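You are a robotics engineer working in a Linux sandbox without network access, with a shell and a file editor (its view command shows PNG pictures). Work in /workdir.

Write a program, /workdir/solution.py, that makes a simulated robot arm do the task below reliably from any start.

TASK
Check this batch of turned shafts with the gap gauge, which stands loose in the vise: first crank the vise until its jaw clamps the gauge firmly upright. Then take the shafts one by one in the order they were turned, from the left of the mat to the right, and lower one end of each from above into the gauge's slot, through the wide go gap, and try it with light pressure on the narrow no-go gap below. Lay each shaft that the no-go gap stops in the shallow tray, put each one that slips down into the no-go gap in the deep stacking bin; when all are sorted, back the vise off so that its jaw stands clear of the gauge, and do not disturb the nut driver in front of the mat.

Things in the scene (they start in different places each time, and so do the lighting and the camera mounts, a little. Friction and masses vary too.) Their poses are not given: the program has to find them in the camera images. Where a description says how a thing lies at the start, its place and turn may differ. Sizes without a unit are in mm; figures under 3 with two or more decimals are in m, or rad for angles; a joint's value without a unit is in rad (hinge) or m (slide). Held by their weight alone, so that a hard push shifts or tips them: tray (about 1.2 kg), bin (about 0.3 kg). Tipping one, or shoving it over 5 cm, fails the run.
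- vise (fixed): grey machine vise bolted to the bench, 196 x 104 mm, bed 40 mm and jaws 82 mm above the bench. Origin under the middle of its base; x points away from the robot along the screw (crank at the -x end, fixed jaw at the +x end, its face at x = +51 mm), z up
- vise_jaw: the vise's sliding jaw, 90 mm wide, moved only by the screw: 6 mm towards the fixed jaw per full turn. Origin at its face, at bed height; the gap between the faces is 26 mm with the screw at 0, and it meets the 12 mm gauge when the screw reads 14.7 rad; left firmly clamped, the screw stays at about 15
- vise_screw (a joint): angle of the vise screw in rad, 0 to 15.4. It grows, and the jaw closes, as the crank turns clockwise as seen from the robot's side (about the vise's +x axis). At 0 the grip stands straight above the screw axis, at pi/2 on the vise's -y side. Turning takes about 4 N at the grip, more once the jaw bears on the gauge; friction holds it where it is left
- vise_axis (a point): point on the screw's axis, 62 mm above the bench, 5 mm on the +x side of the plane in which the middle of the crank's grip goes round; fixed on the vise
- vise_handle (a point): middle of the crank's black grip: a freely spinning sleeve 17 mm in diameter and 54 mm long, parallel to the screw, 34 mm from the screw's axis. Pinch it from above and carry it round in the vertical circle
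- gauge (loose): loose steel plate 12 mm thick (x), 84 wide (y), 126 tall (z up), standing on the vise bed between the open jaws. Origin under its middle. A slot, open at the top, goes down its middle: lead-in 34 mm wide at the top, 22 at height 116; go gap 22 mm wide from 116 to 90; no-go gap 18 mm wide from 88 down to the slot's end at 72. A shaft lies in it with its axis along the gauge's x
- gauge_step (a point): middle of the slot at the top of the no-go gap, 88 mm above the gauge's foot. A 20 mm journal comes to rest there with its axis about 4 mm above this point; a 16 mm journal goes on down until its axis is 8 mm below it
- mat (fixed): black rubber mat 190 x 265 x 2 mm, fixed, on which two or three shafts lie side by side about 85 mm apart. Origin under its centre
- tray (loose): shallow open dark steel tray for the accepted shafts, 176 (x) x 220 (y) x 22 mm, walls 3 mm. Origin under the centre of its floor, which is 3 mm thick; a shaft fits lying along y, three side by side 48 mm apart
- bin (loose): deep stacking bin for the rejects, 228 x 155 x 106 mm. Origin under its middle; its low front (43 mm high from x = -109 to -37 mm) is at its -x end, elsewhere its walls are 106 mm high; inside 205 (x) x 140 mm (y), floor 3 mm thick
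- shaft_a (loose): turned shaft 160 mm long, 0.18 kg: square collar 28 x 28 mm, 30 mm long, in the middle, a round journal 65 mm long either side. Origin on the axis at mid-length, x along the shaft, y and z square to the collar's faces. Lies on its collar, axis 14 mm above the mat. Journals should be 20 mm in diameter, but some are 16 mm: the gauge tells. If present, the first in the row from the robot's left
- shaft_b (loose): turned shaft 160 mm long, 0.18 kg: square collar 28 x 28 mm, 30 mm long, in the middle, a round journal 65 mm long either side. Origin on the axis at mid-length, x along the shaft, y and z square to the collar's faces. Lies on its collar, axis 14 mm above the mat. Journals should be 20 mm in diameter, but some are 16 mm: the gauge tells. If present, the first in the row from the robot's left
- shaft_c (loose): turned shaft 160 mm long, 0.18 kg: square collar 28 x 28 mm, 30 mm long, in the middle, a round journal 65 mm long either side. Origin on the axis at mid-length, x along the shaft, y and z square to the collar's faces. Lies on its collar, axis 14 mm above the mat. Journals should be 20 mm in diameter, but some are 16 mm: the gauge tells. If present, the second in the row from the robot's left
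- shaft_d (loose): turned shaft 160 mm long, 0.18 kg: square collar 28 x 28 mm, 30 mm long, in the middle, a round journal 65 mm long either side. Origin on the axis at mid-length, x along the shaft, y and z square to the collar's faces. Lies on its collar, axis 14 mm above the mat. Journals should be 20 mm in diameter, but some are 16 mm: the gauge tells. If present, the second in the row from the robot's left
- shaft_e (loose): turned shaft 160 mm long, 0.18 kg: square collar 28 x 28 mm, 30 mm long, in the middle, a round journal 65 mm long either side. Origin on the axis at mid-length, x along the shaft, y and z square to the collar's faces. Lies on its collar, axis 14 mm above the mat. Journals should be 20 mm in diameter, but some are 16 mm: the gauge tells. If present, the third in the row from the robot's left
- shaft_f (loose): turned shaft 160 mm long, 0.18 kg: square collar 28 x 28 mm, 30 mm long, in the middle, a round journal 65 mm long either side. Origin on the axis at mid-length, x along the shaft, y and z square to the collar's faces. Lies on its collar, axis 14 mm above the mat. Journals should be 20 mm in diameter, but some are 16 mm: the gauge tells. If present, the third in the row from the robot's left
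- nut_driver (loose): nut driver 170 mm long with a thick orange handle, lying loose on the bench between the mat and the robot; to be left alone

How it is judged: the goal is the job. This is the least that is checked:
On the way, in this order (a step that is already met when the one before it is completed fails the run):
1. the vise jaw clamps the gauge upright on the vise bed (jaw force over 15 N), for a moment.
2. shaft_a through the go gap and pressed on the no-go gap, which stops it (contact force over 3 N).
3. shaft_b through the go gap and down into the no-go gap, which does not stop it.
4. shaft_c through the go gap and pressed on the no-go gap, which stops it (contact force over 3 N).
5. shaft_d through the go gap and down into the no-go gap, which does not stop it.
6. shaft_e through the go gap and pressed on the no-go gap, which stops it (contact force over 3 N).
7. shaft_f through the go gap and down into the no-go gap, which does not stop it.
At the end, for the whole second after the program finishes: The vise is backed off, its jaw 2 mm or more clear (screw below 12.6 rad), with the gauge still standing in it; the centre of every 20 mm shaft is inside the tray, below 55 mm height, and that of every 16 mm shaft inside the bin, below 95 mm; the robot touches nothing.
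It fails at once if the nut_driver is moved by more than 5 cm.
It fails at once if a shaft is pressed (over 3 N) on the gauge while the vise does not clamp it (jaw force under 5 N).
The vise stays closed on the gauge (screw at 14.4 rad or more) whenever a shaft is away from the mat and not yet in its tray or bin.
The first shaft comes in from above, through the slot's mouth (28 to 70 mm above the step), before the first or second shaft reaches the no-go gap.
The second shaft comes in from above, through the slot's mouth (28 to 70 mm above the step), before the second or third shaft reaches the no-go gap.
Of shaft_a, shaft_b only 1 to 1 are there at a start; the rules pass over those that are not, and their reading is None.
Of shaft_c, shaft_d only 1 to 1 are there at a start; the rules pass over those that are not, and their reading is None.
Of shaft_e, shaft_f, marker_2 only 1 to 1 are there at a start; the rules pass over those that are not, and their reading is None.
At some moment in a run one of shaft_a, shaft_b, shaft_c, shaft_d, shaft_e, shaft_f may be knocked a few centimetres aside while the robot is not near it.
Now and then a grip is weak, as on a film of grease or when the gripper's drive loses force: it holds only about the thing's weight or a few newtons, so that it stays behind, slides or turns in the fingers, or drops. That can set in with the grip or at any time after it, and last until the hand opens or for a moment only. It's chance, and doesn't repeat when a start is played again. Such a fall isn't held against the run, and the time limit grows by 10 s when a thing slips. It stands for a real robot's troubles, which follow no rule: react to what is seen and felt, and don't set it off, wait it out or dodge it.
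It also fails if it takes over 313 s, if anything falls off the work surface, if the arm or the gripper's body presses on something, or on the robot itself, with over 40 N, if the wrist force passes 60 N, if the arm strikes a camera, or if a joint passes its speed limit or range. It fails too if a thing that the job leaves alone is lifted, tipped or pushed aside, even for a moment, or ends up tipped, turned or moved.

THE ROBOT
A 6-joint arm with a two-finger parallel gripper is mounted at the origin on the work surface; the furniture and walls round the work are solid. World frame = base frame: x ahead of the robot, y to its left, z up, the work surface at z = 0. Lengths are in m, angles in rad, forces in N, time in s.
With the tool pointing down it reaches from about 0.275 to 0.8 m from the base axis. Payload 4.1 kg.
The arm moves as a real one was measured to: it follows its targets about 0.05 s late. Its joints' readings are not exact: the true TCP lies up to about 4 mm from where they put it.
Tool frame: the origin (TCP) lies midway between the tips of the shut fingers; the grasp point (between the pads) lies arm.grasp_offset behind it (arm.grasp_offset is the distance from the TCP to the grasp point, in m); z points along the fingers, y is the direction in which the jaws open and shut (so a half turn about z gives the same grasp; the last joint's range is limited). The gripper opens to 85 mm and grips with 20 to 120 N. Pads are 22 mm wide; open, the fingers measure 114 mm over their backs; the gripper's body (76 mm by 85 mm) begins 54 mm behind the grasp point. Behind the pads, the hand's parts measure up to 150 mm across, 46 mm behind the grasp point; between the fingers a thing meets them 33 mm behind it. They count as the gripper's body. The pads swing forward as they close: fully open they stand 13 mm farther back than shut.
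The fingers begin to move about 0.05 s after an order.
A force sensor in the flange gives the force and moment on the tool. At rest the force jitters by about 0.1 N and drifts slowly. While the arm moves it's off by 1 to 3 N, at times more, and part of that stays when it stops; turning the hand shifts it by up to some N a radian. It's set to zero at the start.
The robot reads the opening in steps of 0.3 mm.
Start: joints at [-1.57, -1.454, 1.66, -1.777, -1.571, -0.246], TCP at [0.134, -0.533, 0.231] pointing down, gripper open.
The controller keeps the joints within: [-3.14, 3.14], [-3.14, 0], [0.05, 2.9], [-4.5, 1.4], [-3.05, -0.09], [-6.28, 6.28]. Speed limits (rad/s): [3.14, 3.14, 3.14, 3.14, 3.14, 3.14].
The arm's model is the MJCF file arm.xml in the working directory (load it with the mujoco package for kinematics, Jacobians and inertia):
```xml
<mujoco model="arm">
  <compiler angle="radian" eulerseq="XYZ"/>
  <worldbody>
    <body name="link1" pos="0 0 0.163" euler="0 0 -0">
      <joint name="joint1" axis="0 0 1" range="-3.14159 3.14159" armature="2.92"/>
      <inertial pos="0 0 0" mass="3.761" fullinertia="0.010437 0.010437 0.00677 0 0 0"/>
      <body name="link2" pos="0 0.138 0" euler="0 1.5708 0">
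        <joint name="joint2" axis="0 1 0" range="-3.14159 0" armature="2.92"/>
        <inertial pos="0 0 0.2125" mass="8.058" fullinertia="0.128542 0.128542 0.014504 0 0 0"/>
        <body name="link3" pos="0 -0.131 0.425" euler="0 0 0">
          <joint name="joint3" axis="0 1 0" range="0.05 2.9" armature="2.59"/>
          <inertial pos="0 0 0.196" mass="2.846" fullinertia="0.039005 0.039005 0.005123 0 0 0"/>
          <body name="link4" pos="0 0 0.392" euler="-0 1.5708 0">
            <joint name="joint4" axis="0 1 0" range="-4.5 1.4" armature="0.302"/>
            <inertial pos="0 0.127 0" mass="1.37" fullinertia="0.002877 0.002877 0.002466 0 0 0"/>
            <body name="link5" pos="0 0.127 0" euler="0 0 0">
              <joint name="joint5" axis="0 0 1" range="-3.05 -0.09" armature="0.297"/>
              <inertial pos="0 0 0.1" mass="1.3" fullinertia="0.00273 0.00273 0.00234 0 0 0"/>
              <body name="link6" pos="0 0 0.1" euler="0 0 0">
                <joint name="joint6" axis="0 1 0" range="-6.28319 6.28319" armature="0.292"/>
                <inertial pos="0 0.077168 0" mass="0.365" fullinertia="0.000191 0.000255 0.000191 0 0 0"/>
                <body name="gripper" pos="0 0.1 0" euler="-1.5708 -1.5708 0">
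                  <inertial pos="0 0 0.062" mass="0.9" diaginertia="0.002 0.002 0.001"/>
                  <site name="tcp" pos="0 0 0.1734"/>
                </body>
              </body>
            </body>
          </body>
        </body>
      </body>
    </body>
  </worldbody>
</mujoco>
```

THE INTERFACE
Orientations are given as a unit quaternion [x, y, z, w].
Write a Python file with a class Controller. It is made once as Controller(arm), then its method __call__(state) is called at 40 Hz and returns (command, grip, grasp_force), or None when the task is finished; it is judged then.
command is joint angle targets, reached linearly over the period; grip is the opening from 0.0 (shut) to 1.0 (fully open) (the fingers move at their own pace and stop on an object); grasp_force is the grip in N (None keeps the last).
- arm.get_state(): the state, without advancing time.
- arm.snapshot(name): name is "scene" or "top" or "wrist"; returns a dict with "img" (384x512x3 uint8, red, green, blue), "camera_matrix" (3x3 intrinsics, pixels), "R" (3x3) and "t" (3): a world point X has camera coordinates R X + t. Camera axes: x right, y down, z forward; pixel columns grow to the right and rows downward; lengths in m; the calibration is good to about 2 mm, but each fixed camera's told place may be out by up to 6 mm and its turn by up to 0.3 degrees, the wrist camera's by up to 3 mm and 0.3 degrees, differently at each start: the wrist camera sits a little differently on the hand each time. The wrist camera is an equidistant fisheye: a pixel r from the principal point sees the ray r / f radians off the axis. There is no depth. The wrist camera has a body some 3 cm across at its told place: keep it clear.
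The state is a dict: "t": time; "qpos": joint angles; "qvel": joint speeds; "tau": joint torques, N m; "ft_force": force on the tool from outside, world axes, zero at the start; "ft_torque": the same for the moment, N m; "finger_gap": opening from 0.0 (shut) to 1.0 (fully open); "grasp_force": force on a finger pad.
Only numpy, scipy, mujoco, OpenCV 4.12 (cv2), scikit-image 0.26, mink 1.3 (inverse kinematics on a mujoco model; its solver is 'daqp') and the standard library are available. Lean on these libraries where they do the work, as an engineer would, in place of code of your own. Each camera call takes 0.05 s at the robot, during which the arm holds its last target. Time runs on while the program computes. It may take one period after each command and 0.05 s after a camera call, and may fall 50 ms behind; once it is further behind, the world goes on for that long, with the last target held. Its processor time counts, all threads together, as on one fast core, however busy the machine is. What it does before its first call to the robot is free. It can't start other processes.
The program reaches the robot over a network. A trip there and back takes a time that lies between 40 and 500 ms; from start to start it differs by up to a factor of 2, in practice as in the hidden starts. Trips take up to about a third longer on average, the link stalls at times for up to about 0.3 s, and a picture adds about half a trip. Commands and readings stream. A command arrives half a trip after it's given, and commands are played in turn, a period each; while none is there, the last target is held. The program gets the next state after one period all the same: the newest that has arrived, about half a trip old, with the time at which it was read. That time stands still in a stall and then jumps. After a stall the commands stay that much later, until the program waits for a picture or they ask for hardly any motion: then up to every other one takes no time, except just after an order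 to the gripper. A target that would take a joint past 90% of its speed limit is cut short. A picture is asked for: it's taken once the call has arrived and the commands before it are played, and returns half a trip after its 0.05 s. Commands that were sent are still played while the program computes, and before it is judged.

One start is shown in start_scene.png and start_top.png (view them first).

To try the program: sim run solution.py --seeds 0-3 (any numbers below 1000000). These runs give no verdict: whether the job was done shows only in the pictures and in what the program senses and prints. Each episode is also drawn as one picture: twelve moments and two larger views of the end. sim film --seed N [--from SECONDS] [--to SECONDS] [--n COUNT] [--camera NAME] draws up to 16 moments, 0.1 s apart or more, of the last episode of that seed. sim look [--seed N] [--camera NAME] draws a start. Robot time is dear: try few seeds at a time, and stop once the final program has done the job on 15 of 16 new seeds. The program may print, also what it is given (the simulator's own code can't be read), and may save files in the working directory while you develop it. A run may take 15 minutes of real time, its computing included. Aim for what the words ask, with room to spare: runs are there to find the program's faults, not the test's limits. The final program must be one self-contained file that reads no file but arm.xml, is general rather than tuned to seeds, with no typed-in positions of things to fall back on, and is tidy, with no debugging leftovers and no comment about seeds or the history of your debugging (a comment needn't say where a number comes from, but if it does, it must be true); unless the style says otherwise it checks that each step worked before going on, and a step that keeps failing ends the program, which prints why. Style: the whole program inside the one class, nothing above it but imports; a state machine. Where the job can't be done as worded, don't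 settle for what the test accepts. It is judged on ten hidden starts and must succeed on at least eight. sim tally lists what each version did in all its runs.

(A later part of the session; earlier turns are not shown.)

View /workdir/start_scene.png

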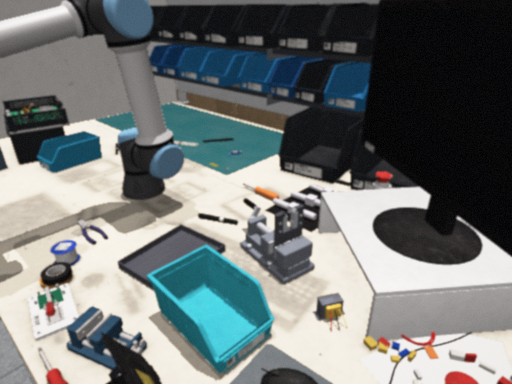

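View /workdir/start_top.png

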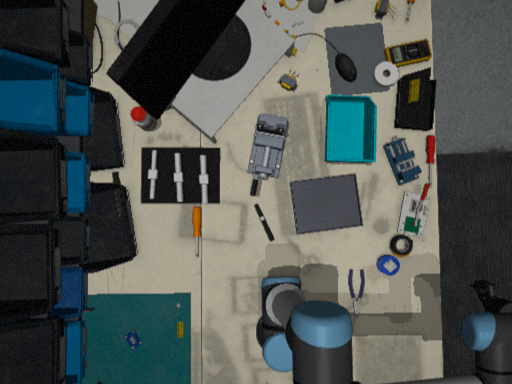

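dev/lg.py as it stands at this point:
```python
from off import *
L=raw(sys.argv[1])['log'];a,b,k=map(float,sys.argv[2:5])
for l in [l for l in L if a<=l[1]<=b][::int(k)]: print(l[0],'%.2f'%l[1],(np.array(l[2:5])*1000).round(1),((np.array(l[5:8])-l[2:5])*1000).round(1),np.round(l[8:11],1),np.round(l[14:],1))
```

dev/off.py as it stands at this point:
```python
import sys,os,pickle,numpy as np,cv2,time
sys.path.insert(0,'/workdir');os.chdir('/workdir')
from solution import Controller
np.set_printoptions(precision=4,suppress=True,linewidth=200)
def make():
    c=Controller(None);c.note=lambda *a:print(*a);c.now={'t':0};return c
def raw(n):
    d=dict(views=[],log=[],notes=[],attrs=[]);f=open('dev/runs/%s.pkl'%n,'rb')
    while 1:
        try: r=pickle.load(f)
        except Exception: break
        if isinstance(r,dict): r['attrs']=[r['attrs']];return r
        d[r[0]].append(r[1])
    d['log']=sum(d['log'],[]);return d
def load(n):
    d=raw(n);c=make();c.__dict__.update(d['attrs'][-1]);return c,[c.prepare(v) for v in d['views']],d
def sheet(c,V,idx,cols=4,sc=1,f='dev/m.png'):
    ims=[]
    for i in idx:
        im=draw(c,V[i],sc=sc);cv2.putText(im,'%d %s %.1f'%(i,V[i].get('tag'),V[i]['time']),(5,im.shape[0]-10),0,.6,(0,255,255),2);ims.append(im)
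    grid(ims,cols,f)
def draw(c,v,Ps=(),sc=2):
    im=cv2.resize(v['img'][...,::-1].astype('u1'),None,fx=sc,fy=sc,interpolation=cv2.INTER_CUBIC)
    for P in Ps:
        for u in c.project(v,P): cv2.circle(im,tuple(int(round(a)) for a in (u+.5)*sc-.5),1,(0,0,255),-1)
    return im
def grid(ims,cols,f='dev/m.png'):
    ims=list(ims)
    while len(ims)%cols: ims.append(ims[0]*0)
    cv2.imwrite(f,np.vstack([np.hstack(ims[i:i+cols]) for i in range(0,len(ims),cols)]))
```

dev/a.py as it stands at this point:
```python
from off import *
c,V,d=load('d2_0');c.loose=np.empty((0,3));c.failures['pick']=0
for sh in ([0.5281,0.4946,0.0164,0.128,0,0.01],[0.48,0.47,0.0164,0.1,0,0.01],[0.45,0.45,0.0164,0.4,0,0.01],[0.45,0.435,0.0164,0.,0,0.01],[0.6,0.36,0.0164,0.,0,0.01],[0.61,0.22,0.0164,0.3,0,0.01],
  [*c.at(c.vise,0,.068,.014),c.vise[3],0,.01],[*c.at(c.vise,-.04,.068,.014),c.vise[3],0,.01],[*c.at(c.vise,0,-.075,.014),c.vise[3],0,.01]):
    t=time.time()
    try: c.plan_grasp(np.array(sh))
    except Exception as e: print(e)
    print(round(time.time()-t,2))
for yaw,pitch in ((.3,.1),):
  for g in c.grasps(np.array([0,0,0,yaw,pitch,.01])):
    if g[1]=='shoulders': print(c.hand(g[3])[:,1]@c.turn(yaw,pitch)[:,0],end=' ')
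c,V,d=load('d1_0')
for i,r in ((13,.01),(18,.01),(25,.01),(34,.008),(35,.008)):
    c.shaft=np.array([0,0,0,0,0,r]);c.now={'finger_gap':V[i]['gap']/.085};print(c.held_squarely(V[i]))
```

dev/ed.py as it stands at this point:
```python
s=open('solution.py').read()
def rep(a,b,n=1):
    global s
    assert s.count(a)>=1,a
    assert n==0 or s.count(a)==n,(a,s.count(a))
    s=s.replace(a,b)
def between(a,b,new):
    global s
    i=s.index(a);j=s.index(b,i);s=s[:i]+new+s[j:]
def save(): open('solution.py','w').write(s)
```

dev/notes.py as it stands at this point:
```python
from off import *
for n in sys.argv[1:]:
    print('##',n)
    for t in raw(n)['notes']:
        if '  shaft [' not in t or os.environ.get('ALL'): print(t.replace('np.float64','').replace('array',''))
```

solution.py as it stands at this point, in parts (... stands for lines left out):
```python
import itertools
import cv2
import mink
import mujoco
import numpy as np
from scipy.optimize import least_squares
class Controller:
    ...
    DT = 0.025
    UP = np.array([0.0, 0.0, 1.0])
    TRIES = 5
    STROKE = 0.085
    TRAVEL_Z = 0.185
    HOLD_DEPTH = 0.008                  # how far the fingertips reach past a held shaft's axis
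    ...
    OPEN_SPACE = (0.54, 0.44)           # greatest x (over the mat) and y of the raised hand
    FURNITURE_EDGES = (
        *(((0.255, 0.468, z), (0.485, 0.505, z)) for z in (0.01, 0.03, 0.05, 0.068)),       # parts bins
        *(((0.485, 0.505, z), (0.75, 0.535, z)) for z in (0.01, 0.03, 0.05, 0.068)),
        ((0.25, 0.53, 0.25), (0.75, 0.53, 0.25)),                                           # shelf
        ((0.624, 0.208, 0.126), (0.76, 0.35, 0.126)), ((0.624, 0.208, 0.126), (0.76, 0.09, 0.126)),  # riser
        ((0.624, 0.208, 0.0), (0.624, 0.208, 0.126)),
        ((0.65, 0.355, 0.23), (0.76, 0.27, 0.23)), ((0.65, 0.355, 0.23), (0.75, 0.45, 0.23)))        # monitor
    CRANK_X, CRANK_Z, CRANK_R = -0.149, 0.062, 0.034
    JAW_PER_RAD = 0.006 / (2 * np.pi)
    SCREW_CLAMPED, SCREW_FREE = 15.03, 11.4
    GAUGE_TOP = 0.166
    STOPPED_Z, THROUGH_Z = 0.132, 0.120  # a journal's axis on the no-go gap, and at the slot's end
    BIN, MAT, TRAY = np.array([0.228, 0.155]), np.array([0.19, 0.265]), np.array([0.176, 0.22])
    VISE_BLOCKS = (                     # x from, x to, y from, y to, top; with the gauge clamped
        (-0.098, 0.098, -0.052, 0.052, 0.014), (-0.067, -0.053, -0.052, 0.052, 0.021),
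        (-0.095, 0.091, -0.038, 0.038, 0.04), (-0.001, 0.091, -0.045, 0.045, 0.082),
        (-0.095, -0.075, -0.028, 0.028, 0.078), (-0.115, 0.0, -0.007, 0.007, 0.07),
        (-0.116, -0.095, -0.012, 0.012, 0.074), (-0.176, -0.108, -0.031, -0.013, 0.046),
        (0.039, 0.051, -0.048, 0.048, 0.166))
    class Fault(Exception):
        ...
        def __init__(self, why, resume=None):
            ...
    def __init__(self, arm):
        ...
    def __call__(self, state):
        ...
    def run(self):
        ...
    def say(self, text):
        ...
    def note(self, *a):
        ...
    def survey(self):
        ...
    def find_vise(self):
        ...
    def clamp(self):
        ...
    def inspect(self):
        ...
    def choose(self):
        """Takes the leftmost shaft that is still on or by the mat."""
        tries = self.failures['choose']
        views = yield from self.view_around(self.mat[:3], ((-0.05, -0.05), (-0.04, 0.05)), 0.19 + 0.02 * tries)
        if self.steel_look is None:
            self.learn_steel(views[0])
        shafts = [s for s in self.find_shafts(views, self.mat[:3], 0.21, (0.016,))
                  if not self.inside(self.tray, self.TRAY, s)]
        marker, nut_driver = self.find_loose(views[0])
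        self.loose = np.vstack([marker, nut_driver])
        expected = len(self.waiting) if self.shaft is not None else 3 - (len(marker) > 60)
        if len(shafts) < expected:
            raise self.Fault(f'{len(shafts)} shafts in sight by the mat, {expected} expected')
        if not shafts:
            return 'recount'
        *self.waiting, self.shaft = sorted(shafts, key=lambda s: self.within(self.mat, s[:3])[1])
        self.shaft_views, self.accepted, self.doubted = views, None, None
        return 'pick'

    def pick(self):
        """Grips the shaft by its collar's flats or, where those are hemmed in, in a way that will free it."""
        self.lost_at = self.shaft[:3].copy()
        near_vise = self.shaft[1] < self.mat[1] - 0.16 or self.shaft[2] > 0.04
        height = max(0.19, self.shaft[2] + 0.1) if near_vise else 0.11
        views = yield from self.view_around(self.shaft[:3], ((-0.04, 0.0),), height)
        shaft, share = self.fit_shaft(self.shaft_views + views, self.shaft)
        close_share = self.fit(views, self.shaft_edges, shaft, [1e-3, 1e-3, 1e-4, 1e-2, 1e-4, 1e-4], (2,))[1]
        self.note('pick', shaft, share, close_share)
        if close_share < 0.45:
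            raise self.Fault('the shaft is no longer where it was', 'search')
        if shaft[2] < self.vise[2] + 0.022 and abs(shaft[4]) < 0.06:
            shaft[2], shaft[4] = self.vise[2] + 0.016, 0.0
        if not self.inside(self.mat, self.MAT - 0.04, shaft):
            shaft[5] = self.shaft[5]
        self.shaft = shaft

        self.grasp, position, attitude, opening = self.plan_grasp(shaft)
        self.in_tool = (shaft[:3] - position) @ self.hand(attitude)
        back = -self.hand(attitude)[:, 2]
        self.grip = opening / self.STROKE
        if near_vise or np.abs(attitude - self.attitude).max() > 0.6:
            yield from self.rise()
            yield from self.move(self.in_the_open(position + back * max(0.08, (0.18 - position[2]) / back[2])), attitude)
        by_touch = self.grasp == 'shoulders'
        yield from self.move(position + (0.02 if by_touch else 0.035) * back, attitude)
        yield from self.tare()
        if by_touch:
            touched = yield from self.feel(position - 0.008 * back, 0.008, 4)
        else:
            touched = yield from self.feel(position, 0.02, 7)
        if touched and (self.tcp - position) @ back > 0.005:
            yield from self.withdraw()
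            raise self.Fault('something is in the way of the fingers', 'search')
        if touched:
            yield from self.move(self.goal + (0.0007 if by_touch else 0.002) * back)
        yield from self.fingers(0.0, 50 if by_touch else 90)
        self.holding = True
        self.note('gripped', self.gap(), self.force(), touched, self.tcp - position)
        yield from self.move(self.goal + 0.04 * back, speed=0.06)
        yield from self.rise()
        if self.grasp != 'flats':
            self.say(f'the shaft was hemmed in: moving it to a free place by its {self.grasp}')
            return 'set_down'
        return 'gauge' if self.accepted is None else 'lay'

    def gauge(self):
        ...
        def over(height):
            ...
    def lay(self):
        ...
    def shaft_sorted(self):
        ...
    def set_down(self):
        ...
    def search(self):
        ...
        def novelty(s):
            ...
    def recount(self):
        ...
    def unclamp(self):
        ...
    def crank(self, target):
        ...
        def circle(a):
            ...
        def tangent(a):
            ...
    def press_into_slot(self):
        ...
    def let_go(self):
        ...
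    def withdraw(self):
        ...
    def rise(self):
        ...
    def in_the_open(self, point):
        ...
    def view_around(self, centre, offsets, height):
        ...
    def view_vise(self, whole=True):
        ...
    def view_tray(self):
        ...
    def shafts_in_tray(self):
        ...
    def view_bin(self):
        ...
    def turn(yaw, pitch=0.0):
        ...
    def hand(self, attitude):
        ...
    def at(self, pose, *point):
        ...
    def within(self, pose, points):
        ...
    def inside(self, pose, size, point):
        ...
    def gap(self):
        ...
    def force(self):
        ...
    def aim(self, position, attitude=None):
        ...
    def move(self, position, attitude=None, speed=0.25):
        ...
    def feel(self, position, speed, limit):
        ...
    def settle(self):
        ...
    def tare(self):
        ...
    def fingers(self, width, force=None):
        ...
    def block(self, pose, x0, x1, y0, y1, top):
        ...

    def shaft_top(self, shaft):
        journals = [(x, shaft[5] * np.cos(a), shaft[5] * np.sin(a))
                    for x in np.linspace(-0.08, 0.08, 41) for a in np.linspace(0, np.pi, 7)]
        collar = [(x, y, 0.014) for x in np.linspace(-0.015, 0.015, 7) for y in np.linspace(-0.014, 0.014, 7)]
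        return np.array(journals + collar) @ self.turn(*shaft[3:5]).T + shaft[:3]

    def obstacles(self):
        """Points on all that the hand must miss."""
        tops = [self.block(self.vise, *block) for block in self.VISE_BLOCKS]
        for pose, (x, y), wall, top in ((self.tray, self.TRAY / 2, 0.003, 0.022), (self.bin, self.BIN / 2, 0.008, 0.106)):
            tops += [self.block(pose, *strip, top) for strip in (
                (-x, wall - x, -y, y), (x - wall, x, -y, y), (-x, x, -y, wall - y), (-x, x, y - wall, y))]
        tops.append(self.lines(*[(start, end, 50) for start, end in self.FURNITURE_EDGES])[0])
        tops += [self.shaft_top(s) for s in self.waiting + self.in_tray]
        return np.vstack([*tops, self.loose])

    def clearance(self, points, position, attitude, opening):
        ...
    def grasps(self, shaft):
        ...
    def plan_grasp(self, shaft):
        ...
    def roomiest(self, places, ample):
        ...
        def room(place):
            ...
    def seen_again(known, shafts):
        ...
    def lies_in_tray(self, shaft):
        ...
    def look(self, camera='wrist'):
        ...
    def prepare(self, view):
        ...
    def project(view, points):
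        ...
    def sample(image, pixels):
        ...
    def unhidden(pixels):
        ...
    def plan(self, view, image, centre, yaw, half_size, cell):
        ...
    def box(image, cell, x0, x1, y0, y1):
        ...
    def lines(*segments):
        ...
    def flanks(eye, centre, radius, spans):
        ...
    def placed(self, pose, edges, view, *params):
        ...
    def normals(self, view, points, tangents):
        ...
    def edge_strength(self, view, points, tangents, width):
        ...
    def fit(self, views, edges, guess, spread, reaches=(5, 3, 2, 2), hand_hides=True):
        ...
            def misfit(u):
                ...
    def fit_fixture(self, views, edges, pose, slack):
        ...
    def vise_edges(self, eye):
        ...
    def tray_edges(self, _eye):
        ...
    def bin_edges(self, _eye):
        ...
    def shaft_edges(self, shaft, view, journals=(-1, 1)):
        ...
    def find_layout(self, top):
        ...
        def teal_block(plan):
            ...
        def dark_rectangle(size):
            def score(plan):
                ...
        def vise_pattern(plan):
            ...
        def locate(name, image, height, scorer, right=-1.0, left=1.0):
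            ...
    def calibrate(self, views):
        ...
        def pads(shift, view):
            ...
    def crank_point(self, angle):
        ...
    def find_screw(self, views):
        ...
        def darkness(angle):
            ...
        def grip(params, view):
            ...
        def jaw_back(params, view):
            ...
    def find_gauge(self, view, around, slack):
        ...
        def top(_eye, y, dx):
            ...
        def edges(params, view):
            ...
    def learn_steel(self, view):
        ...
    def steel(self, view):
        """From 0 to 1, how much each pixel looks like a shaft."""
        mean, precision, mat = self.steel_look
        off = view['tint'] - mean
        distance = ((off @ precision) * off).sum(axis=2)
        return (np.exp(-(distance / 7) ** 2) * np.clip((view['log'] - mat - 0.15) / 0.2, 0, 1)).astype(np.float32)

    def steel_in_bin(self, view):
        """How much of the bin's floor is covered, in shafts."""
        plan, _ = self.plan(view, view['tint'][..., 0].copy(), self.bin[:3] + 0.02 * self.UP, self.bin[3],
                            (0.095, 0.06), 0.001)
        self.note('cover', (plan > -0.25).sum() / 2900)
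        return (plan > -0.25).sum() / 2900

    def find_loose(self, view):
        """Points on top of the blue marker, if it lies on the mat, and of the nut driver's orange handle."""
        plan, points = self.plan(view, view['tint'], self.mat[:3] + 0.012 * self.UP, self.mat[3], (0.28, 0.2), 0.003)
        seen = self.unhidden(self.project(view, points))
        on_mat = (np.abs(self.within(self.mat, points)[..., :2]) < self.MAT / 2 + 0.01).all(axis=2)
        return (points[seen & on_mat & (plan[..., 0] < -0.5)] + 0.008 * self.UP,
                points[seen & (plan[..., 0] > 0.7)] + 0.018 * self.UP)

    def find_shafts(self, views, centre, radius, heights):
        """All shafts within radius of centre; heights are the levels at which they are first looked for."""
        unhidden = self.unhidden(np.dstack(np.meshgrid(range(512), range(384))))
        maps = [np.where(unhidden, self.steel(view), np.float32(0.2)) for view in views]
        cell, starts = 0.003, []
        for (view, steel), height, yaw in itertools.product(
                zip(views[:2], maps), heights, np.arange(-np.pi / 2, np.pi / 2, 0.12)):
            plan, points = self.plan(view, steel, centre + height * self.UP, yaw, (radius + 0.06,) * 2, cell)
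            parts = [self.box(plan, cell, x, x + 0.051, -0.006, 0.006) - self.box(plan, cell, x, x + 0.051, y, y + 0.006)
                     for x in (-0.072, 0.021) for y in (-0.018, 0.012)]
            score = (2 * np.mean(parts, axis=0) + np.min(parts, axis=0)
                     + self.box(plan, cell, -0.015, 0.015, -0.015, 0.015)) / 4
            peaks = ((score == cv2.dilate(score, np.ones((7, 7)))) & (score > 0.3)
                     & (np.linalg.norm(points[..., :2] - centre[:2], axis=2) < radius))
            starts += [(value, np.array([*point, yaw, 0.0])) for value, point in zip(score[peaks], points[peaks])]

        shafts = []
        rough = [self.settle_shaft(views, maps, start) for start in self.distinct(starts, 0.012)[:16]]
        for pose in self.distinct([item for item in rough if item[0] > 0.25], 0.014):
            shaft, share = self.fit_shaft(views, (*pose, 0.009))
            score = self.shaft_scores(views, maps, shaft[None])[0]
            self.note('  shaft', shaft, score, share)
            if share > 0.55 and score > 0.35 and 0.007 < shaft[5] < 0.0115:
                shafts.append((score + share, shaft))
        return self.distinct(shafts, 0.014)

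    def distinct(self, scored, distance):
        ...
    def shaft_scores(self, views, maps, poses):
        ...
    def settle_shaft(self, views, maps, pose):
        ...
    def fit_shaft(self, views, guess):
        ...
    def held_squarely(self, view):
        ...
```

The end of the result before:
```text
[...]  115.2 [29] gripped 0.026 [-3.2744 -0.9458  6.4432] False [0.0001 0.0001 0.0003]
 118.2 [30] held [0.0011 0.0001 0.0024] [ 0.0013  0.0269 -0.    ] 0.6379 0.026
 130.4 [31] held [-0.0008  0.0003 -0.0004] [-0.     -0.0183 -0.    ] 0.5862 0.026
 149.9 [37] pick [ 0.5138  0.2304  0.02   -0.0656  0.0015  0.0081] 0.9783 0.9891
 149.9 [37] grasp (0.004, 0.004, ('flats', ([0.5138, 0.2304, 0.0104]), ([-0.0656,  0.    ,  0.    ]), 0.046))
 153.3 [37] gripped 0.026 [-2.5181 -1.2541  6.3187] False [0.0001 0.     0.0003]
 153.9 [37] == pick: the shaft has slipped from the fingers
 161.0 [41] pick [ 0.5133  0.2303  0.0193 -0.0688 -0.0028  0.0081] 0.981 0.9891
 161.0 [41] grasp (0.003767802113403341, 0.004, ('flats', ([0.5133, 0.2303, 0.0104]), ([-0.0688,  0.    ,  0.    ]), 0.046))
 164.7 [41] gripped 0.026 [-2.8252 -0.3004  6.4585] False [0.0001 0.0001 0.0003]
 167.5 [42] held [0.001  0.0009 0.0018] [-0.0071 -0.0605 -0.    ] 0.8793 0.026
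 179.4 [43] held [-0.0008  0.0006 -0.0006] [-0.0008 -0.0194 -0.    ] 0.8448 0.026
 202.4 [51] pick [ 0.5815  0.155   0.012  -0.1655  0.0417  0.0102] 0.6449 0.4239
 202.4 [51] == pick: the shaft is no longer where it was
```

```bash
cd /workdir; ALL=1 python dev/notes.py d3_0 | awk '$1>147 && $1<203' | grep -E 'shaft \[' | awk '$NF>0.5'; python dev/lg.py d2_1 156 171.5 14; cat > dev/a.py <<'E'
from off import *
c,V,d=load('d3_0');S=np.array([0.5815,0.155,0.012,-0.1655,0.0417,0.0102])
grid([draw(c,V[i],[c.shaft_edges(S,V[i])[0]],1) for i in (35,36,49,50)]+[cv2.cvtColor((c.steel(V[i])*255).astype('u1'),8) for i in (35,36,49,50)]+[draw(c,V[i],sc=1) for i in (13,14,16,44)],4)
import glob,re
R=[]
for f in glob.glob('dev/runs/[rd]*.pkl'):
    for t in raw(f[9:-4])['notes']:
        if '  shaft [' in t:
            a=list(map(float,t.split(']')[-1].split()))
            if a[1]>.5 and a[0]>.3 and (a[0]<.75 or a[1]<.75): print(f[9:-4],t)
E
python dev/a.py
```

View /workdir/dev/m.png

```text
 148.3 [36]   shaft [ 0.5141  0.2304  0.02   -0.0659 -0.0008  0.0081] 0.977 0.9891
 148.3 [36]   shaft [ 0.5785  0.156   0.0131 -0.1383 -0.0181  0.0104] 0.3654 0.7584
 158.7 [40]   shaft [ 0.5133  0.2301  0.0193 -0.0689 -0.0017  0.0082] 0.9779 0.9783
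 158.7 [40]   shaft [ 0.5133  0.2301  0.0193 -0.0689 -0.0025  0.0082] 0.9779 0.9746
 158.7 [40]   shaft [ 0.5711  0.1556  0.0094 -0.1428 -0.0104  0.0101] -0.6661 0.6739
 198.0 [48]   shaft [ 0.5809  0.1553  0.0125 -0.1473  0.0007  0.0104] 0.348 0.7697
 200.6 [50]   shaft [ 0.5807  0.1553  0.0126 -0.1468  0.0008  0.0104] 0.3513 0.7663
pick 156.01 [523.6 327.3  10. ] [-0.2  0.  -0.4] [-1.4 -1.6  5.8] [26. 89.]
pick 156.36 [523.2 327.3  10.8] [ 0.2  0.1 13.3] [-0.1  0.1 -2.9] [27.4 28.4]
pick 156.71 [523.3 327.3  37. ] [ 0.1  0.  12. ] [-0.4 -0.2 -1.6] [27.4 28.4]
pick 157.06 [523.  327.2  54.7] [ 0.4  0.2 35.6] [-0.   0.  -3.4] [27.4 28.4]
pick 157.41 [523.3 327.3 126.2] [ 0.1  0.  43.1] [-0.4  0.  -2.3] [27.4 28.4]
gauge 157.76 [523.6 327.4 184.8] [  4.  -16.4   0.3] [ 0.1  0.6 -1. ] [27.4 28.4]
gauge 158.11 [536.1 277.  185.1] [ 15.7 -61.    0.7] [-0.   1.2 -1.9] [27.4 28.3]
gauge 158.46 [563.8 168.7 186. ] [ 13.1 -51.1   0.5] [-0.2 -0.3 -2.2] [27.4 28.3]
gauge 158.80 [581.7  98.4 186.4] [ 0.6 -1.8  0.3] [ 0.7 -1.  -1.7] [27.4 28.4]
gauge 159.40 [582.4  96.7 181.7] [ -0.1   0.  -13.8] [ 0.8  0.7 -1.4] [27.4 28.4]
gauge 159.76 [582.2  96.7 167.4] [ 0.1 -0.   0.3] [ 0.5  0.4 -1.9] [27.4 28.4]
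gauge 160.10 [582.2  96.7 165.2] [ 0.1 -0.  -2.4] [ 0.1 -0.1  0.1] [27.4 28.4]
gauge 160.44 [582.2  96.7 160.6] [ 0.1 -0.  -2.5] [-0.1 -0.  -0.1] [27.4 28.4]
gauge 160.80 [582.2  96.7 155.7] [ 0.1 -0.  -2.4] [ 0.1 -0.5 -0.4] [27.4 28.4]
gauge 161.15 [582.2  96.7 150.9] [ 0.1 -0.  -2.4] [-0.2 -0.6 -0.2] [27.4 28.4]
gauge 161.50 [582.2  96.7 146.4] [ 0.1 -0.  -2.5] [ 0.1 -0.2 -0.1] [27.4 28.4]
gauge 161.84 [582.2  96.7 141.7] [ 0.1 -0.  -2.6] [-0.2 -0.1  0.3] [27.4 28.4]
gauge 162.20 [582.2  96.7 136.9] [ 0.1 -0.  -2. ] [ 0.2 -0.2 -0.2] [27.4 28.4]
gauge 162.55 [582.2  96.7 133.4] [ 0.1 -0.  -1. ] [ 0.2 -0.5  0.1] [27.4 28.4]
gauge 162.90 [582.2  96.7 131.6] [ 0.1 -0.  -0.6] [ 0.  -0.4  0.1] [27.4 28.4]
gauge 163.25 [582.2  96.7 130.2] [ 0.1 -0.  -0.6] [ 0.1 -0.2 -0.1] [27.4 28.4]
gauge 163.60 [582.2  96.7 128.8] [ 0.1 -0.  -0.6] [ 0.1 -0.3 -0. ] [27.4 28.4]
gauge 163.95 [582.2  96.7 127.5] [ 0.1 -0.  -0.6] [ 0.1  0.1 -0.1] [27.4 28.4]
gauge 164.30 [582.2  96.7 126.1] [ 0.1 -0.  -0.6] [ 0.5 -0.2 -0.2] [27.4 28.4]
gauge 164.65 [582.2  96.7 124.7] [ 0.1 -0.  -0.6] [ 0.1  0.3 -0.2] [27.4 28.4]
gauge 165.00 [582.2  96.7 123.4] [ 0.1 -0.  -0.6] [-0.1 -0.2 -0.1] [27.4 28.4]
gauge 165.35 [582.2  96.7 122. ] [ 0.1 -0.  -0.6] [ 0.3  0.  -0. ] [27.4 28.4]
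gauge 165.70 [582.2  96.7 120.6] [ 0.1 -0.  -0.6] [-0.2 -0.3  0.2] [27.4 28.4]
gauge 166.05 [582.2  96.7 119.5] [ 0.1 -0.  -0.5] [-0.3 -0.8  0.3] [27.4 28.4]
gauge 166.40 [582.2  96.7 118.3] [ 0.1 -0.  -0.6] [-0.1 -0.7  0.1] [27.4 28.4]
gauge 166.75 [582.2  96.7 117. ] [ 0.1 -0.  -0.7] [-0.5 -0.2 -0. ] [27.4 28.4]
gauge 167.11 [582.2  96.7 115.6] [ 0.1 -0.  -0.6] [-0.1 -0.1 -0.2] [27.4 28.4]
gauge 167.45 [582.2  96.7 114.2] [ 0.1 -0.  -0.7] [-0.5 -0.5  0. ] [27.4 28.4]
gauge 167.79 [582.2  96.7 112.9] [ 0.1 -0.  -0.7] [-0.9  0.2  2.4] [26.  76.2]
gauge 168.14 [582.5  96.7 112.4] [-0.2 -0.  -0.6] [-2.3  0.   8. ] [26.  94.5]
gauge 168.50 [582.6  96.7 112.4] [-0.3 -0.   0.4] [-2.1 -0.3  8.1] [26.  94.6]
gauge 168.84 [582.1  96.7 118.2] [ 0.2 -0.  14.3] [ 0.2 -0.5 -0.6] [26.  93.7]
gauge 169.20 [582.2  96.7 143.3] [ 0.1 -0.  11.2] [ 0.3 -0.  -0.5] [26.  93.7]
gauge 169.54 [582.2  96.7 157.1] [ 0.1 -0.  18. ] [-0.2 -0.3 -1.5] [26.  93.7]
lay 169.89 [582.5  96.6 185. ] [  7.1 -20.    0. ] [-0.1  0.5  0.6] [26.  93.7]
lay 170.25 [602.   41.9 184.9] [ 21.5 -59.4   0.1] [-0.5  0.6  0.8] [26.  93.7]
lay 170.60 [639.5 -62.2 184.8] [ 16.8 -46.2   0.2] [ 0.5  0.2 -1. ] [26.  93.7]
lay 170.95 [ 661.6 -123.9  184.6] [ 0.3 -0.1  0.4] [ 0.7 -1.8 -0.3] [26.  93.7]
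r1_1   94.2 [22]   shaft [ 0.3619 -0.1997  0.0197  1.5375 -0.0057  0.0099] 0.706 1.0
d3_0   43.6 [11]   shaft [ 0.5705  0.1569  0.0124 -0.1465  0.0012  0.0104] 0.3656 0.788
d3_0   55.1 [15]   shaft [ 0.5122  0.2298  0.017  -0.0638  0.005   0.0083] 0.7157 0.7025
d3_0   55.1 [15]   shaft [ 0.4494  0.3165  0.015  -0.1812 -0.0004  0.008 ] 0.5249 0.9722
d3_0   97.4 [24]   shaft [ 0.3519 -0.202   0.0216 -1.5278 -0.0116  0.0095] 0.7409 0.9837
d3_0  110.3 [28]   shaft [ 0.5718  0.1568  0.0127 -0.1587  0.0275  0.0104] 0.359 0.7935
d3_0  148.3 [36]   shaft [ 0.5785  0.156   0.0131 -0.1383 -0.0181  0.0104] 0.3654 0.7584
d3_0  198.0 [48]   shaft [ 0.5809  0.1553  0.0125 -0.1473  0.0007  0.0104] 0.348 0.7697
d3_0  200.6 [50]   shaft [ 0.5807  0.1553  0.0126 -0.1468  0.0008  0.0104] 0.3513 0.7663
d3_0  216.3 [60]   shaft [ 0.6576 -0.1106  0.0217 -0.0179  0.0044  0.007 ] 0.668 0.812
d3_0  216.3 [60]   shaft [ 0.6696 -0.1127  0.0484 -0.0129 -0.0099  0.0078] 0.6369 0.8496
r1_0   65.8 [16]   shaft [ 0.3459 -0.1606  0.0203 -1.5431 -0.0041  0.0101] 0.5241 0.9946
r1_0   65.8 [16]   shaft [ 0.3936 -0.0842  0.0269  0.0006 -0.1037  0.0097] 0.4072 0.5787
r1_0  111.3 [27]   shaft [ 0.3461 -0.1606  0.0203 -1.5415 -0.0103  0.01  ] 0.5154 0.9837
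r1_0  111.3 [27]   shaft [ 0.3933 -0.1876  0.0207 -1.5348 -0.0191  0.0098] 0.4571 0.9891
r1_0  111.3 [27]   shaft [ 0.3934 -0.0853  0.0267  0.0037 -0.1011  0.0108] 0.4656 0.5899
d2_1   75.9 [19]   shaft [ 0.5229  0.1556  0.0424 -1.2285 -0.3674  0.0098] 0.8787 0.6752
d1_0   58.7 [16]   shaft [ 0.6025  0.0412  0.1185 -0.2606 -0.3265  0.0103] 0.7045 0.6957
```

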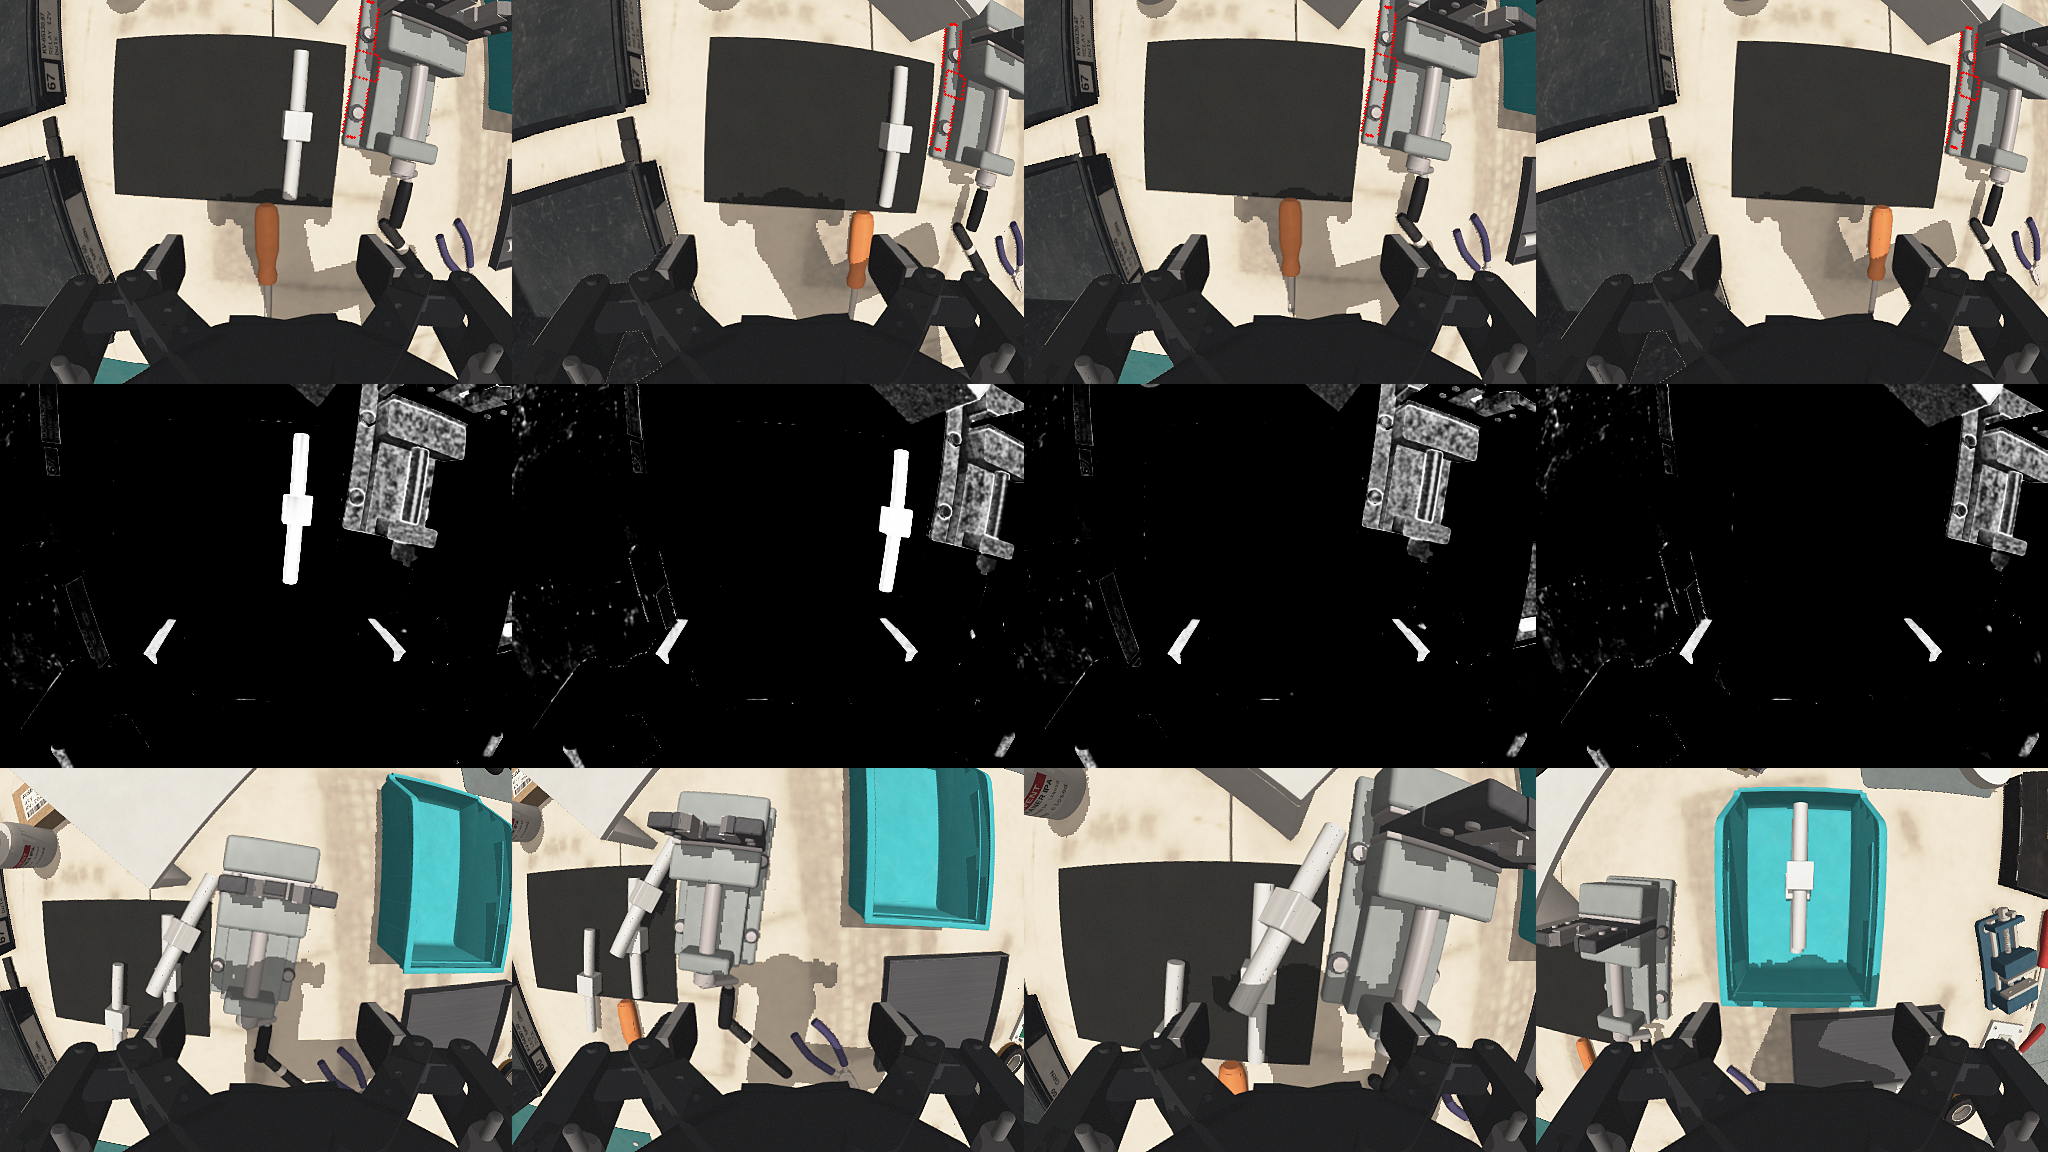

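```bash
cd /workdir; cat > dev/x.py <<'E'
from ed import *
rep("""        unhidden = self.unhidden(np.dstack(np.meshgrid(range(512), range(384))))
        maps = [np.where(unhidden, self.steel(view), np.float32(0.2)) for view in views]
""","""        maps = [self.evidence(view) for view in views]
""")
rep("    def steel_in_bin",'''    def evidence(self, view):
        """The steel that stands out from its surroundings; the vise or the tray may have much the same tint."""
        steel = self.steel(view)
        light = steel * view['img'].mean(axis=2)
        excess = (light - cv2.medianBlur(light.astype(np.uint8), 91)) / (0.45 * light + 1)
        unhidden = self.unhidden(np.dstack(np.meshgrid(range(512), range(384))))
        return np.where(unhidden, steel * np.clip(excess, 0, 1), 0.2).astype(np.float32)

    def steel_in_bin''')
between("        tops = [self.block(self.vise","        tops.append(self.lines","        tops = [self.block(*solid) for solid in self.solids()]\n")
rep("    def obstacles(self):",'''    def solids(self):
        """The vise and the walls of the tray and the bin as blocks: (pose, x from, x to, y from, y to, top)."""
        blocks = [(self.vise, *block) for block in self.VISE_BLOCKS]
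        x, y = self.TRAY / 2
        blocks += [(self.tray, *wall, 0.022) for wall in (
            (-x, 0.003 - x, -y, y), (x - 0.003, x, -y, y), (-x, x, -y, 0.003 - y), (-x, x, y - 0.003, y))]
        x, y = self.BIN / 2
        blocks += [(self.bin, *wall, 0.106) for wall in (
            (-x, 0.008 - x, -y, y), (-x, 0.08, -y, 0.008 - y), (-x, 0.08, y - 0.008, y))]
        return blocks

    def is_possible(self, shaft):
        """Whether the shaft stays out of the solids."""
        axis = shaft[:3] + np.linspace(-0.07, 0.07, 29)[:, None] * self.turn(*shaft[3:5])[:, 0]
        buried = np.zeros(len(axis), bool)
        for pose, x0, x1, y0, y1, top in self.solids():
            points = self.within(pose, axis)
            buried |= ((points > np.array([x0, y0, -1]) - 0.004) & (points < np.array([x1, y1, top]) + 0.004)).all(axis=1)
        return buried.mean() < 0.25

    def obstacles(self):''')
rep("share > 0.55 and score > 0.35 and 0.007 < shaft[5] < 0.0115","share > 0.55 and score > least and 0.0065 < shaft[5] < 0.0115 and self.is_possible(shaft)")
rep("radius, heights):","radius, heights, least=0.35):")
rep("self.note('  shaft', shaft, score, share)","self.note('  shaft', self.is_possible(shaft), shaft, score, share)")
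rep("((-0.05, -0.05), (-0.04, 0.05)), 0.19 + 0.02 * tries)","((-0.03, -0.05), (-0.07, 0.05)), 0.19 + 0.02 * tries)")
rep("0.21, (0.016,))","0.21, (0.016,), 0.55 - 0.05 * tries)")
rep("""3 - (len(marker) > 60)
""","""3 - (len(marker) > 60 or tries > 2)
""")
rep("(0.0007 if by_touch else 0.002)","(0.0014 if by_touch else 0.002)")
save()
E
python dev/x.py; sed -i "s/'  shaft \[' not/'  shaft ' not/" dev/notes.py; cat > dev/a.py <<'E'
from off import *
for n,S,cen,H in (('d3_0',(35,36),'mat',1),('d3_0',(13,14,15),'vise',3),('r1_0',(26,27),'tray',1),('r1_0',(17,18),'mat',1),('r1_1',(21,22),'tray',1),('r1_1',(23,24),'mat',1),('d1_0',(14,15,16),'vise',3),('d1_0',(26,27,28),'tray',3),('d2_1',(10,11),'mat',1),('d2_1',(17,18,19),'vise',3),('d2_1',(22,23,24),'vise',3),('e3_0',(35,36,37),'vise',3),('e3_1',(27,28,29),'vise',3)):
    c,V,d=load(n);print(n,S)
    if c.steel_look is None: c.learn_steel(V[11]);[c.prepare(v) for v in V]
    c.note=lambda *a:print(*a) if a[4]>.5 and a[3]>.25 else 0
    c.find_shafts([V[i] for i in S],getattr(c,cen)[:3],.19,(.016,.06,.11)[:H])
E
python dev/a.py
```

```text
d3_0 (35, 36)
  shaft True [ 0.514   0.2304  0.02   -0.0659 -0.0016  0.0081] 0.9769816 0.9891304347826086
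  shaft False [ 0.5709  0.1569  0.0127 -0.1514  0.0116  0.0104] 0.39619666 0.782608695652174
d3_0 (13, 14, 15)
  shaft True [ 0.5688  0.2051  0.0312 -0.5096  0.2341  0.0095] 0.8240195 0.7789855072463768
  shaft True [ 0.5686  0.2048  0.0309 -0.5041  0.2385  0.0099] 0.8202911 0.7898550724637681
  shaft True [ 0.5121  0.2299  0.0165 -0.0623  0.0105  0.0083] 0.7160572 0.6995884773662552
  shaft True [ 0.4511  0.3142  0.0189 -0.1317  0.101   0.0081] 0.53213346 0.9455782312925171
r1_0 (26, 27)
  shaft True [ 0.346  -0.1607  0.0202 -1.5408 -0.0102  0.01  ] 0.5596413 0.9891304347826086
  shaft True [ 0.3933 -0.1876  0.0205 -1.5353 -0.0172  0.0098] 0.6296011 0.9728260869565217
  shaft True [ 0.3461 -0.1604  0.0204 -1.5358 -0.0325  0.01  ] 0.55553687 0.9619565217391305
  shaft True [ 0.3912 -0.0838  0.0228 -0.009  -0.1443  0.0104] 0.4316014 0.5730337078651685
r1_0 (17, 18)
  shaft True [ 0.4532  0.3213  0.0197  0.4781 -0.0015  0.0101] 0.87936074 0.967391304347826
  shaft True [ 0.4822  0.2959  0.0202  0.5271 -0.0034  0.008 ] 0.8564846 0.9728260869565217
r1_1 (21, 22)
  shaft True [ 0.3622 -0.1995  0.0207 -1.6053  0.0128  0.0098] 0.8129008 0.9945652173913043
r1_1 (23, 24)
  shaft True [ 0.5539  0.1958  0.0208  0.9137 -0.0018  0.0077] 0.93535274 0.9836956521739131
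d1_0 (14, 15, 16)
  shaft True [ 0.6025  0.0412  0.1181 -0.2611 -0.3243  0.0103] 0.7437258 0.6884057971014492
d1_0 (26, 27, 28)
  shaft True [ 0.3486 -0.2573  0.0192 -1.5091 -0.017   0.01  ] 0.9201952 0.8333333333333334
  shaft True [ 0.3492 -0.2571  0.0212 -1.5171  0.0098  0.0099] 0.9152979 0.8188405797101449
d2_1 (10, 11)
  shaft True [ 0.5237  0.3275  0.0192  0.1518 -0.008   0.008 ] 0.9981655 0.967391304347826
  shaft True [ 0.5272  0.4953  0.0152  0.1301 -0.0061  0.0099] 0.96764165 0.9293478260869565
  shaft True [ 0.5272  0.4953  0.0152  0.1299 -0.0068  0.0099] 0.96767044 0.9293478260869565
d2_1 (17, 18, 19)
  shaft True [ 0.5229  0.1556  0.0426 -1.2286 -0.3666  0.0098] 0.8917078 0.6751824817518248
  shaft True [ 0.5261  0.1523  0.0521 -1.2528 -0.2989  0.0095] 0.8850183 0.5698529411764706
  shaft True [0.5203 0.3273 0.0174 0.1552 0.016  0.008 ] 0.8834555 0.9125
d2_1 (22, 23, 24)
  shaft True [ 0.5743  0.0041  0.015  -0.1558  0.0063  0.0094] 0.91437864 0.9330708661417323
  shaft True [ 0.5744  0.004   0.0149 -0.1551  0.009   0.0094] 0.91444075 0.9409448818897638
  shaft True [ 0.5187  0.3235  0.0214  0.134  -0.0247  0.0078] 0.5115204 0.9051094890510949
e3_0 (35, 36, 37)
  shaft True [0.5814 0.0417 0.0157 0.1153 0.0057 0.0094] 0.85810864 0.8586956521739131
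  shaft True [ 0.6246 -0.0262  0.1104  0.2112 -0.2494  0.0081] 0.8890328 0.8277153558052435
e3_1 (27, 28, 29)
  shaft True [ 0.5508  0.1931  0.0196  0.909  -0.0149  0.0079] 0.9324728 0.9090909090909091
  shaft True [ 0.6181 -0.0062  0.1192 -0.081  -0.3364  0.01  ] 0.8134085 0.8841698841698842
  shaft True [ 0.6556 -0.1909  0.0229  0.051  -0.0041  0.007 ] 0.57304204 0.7538461538461538
```

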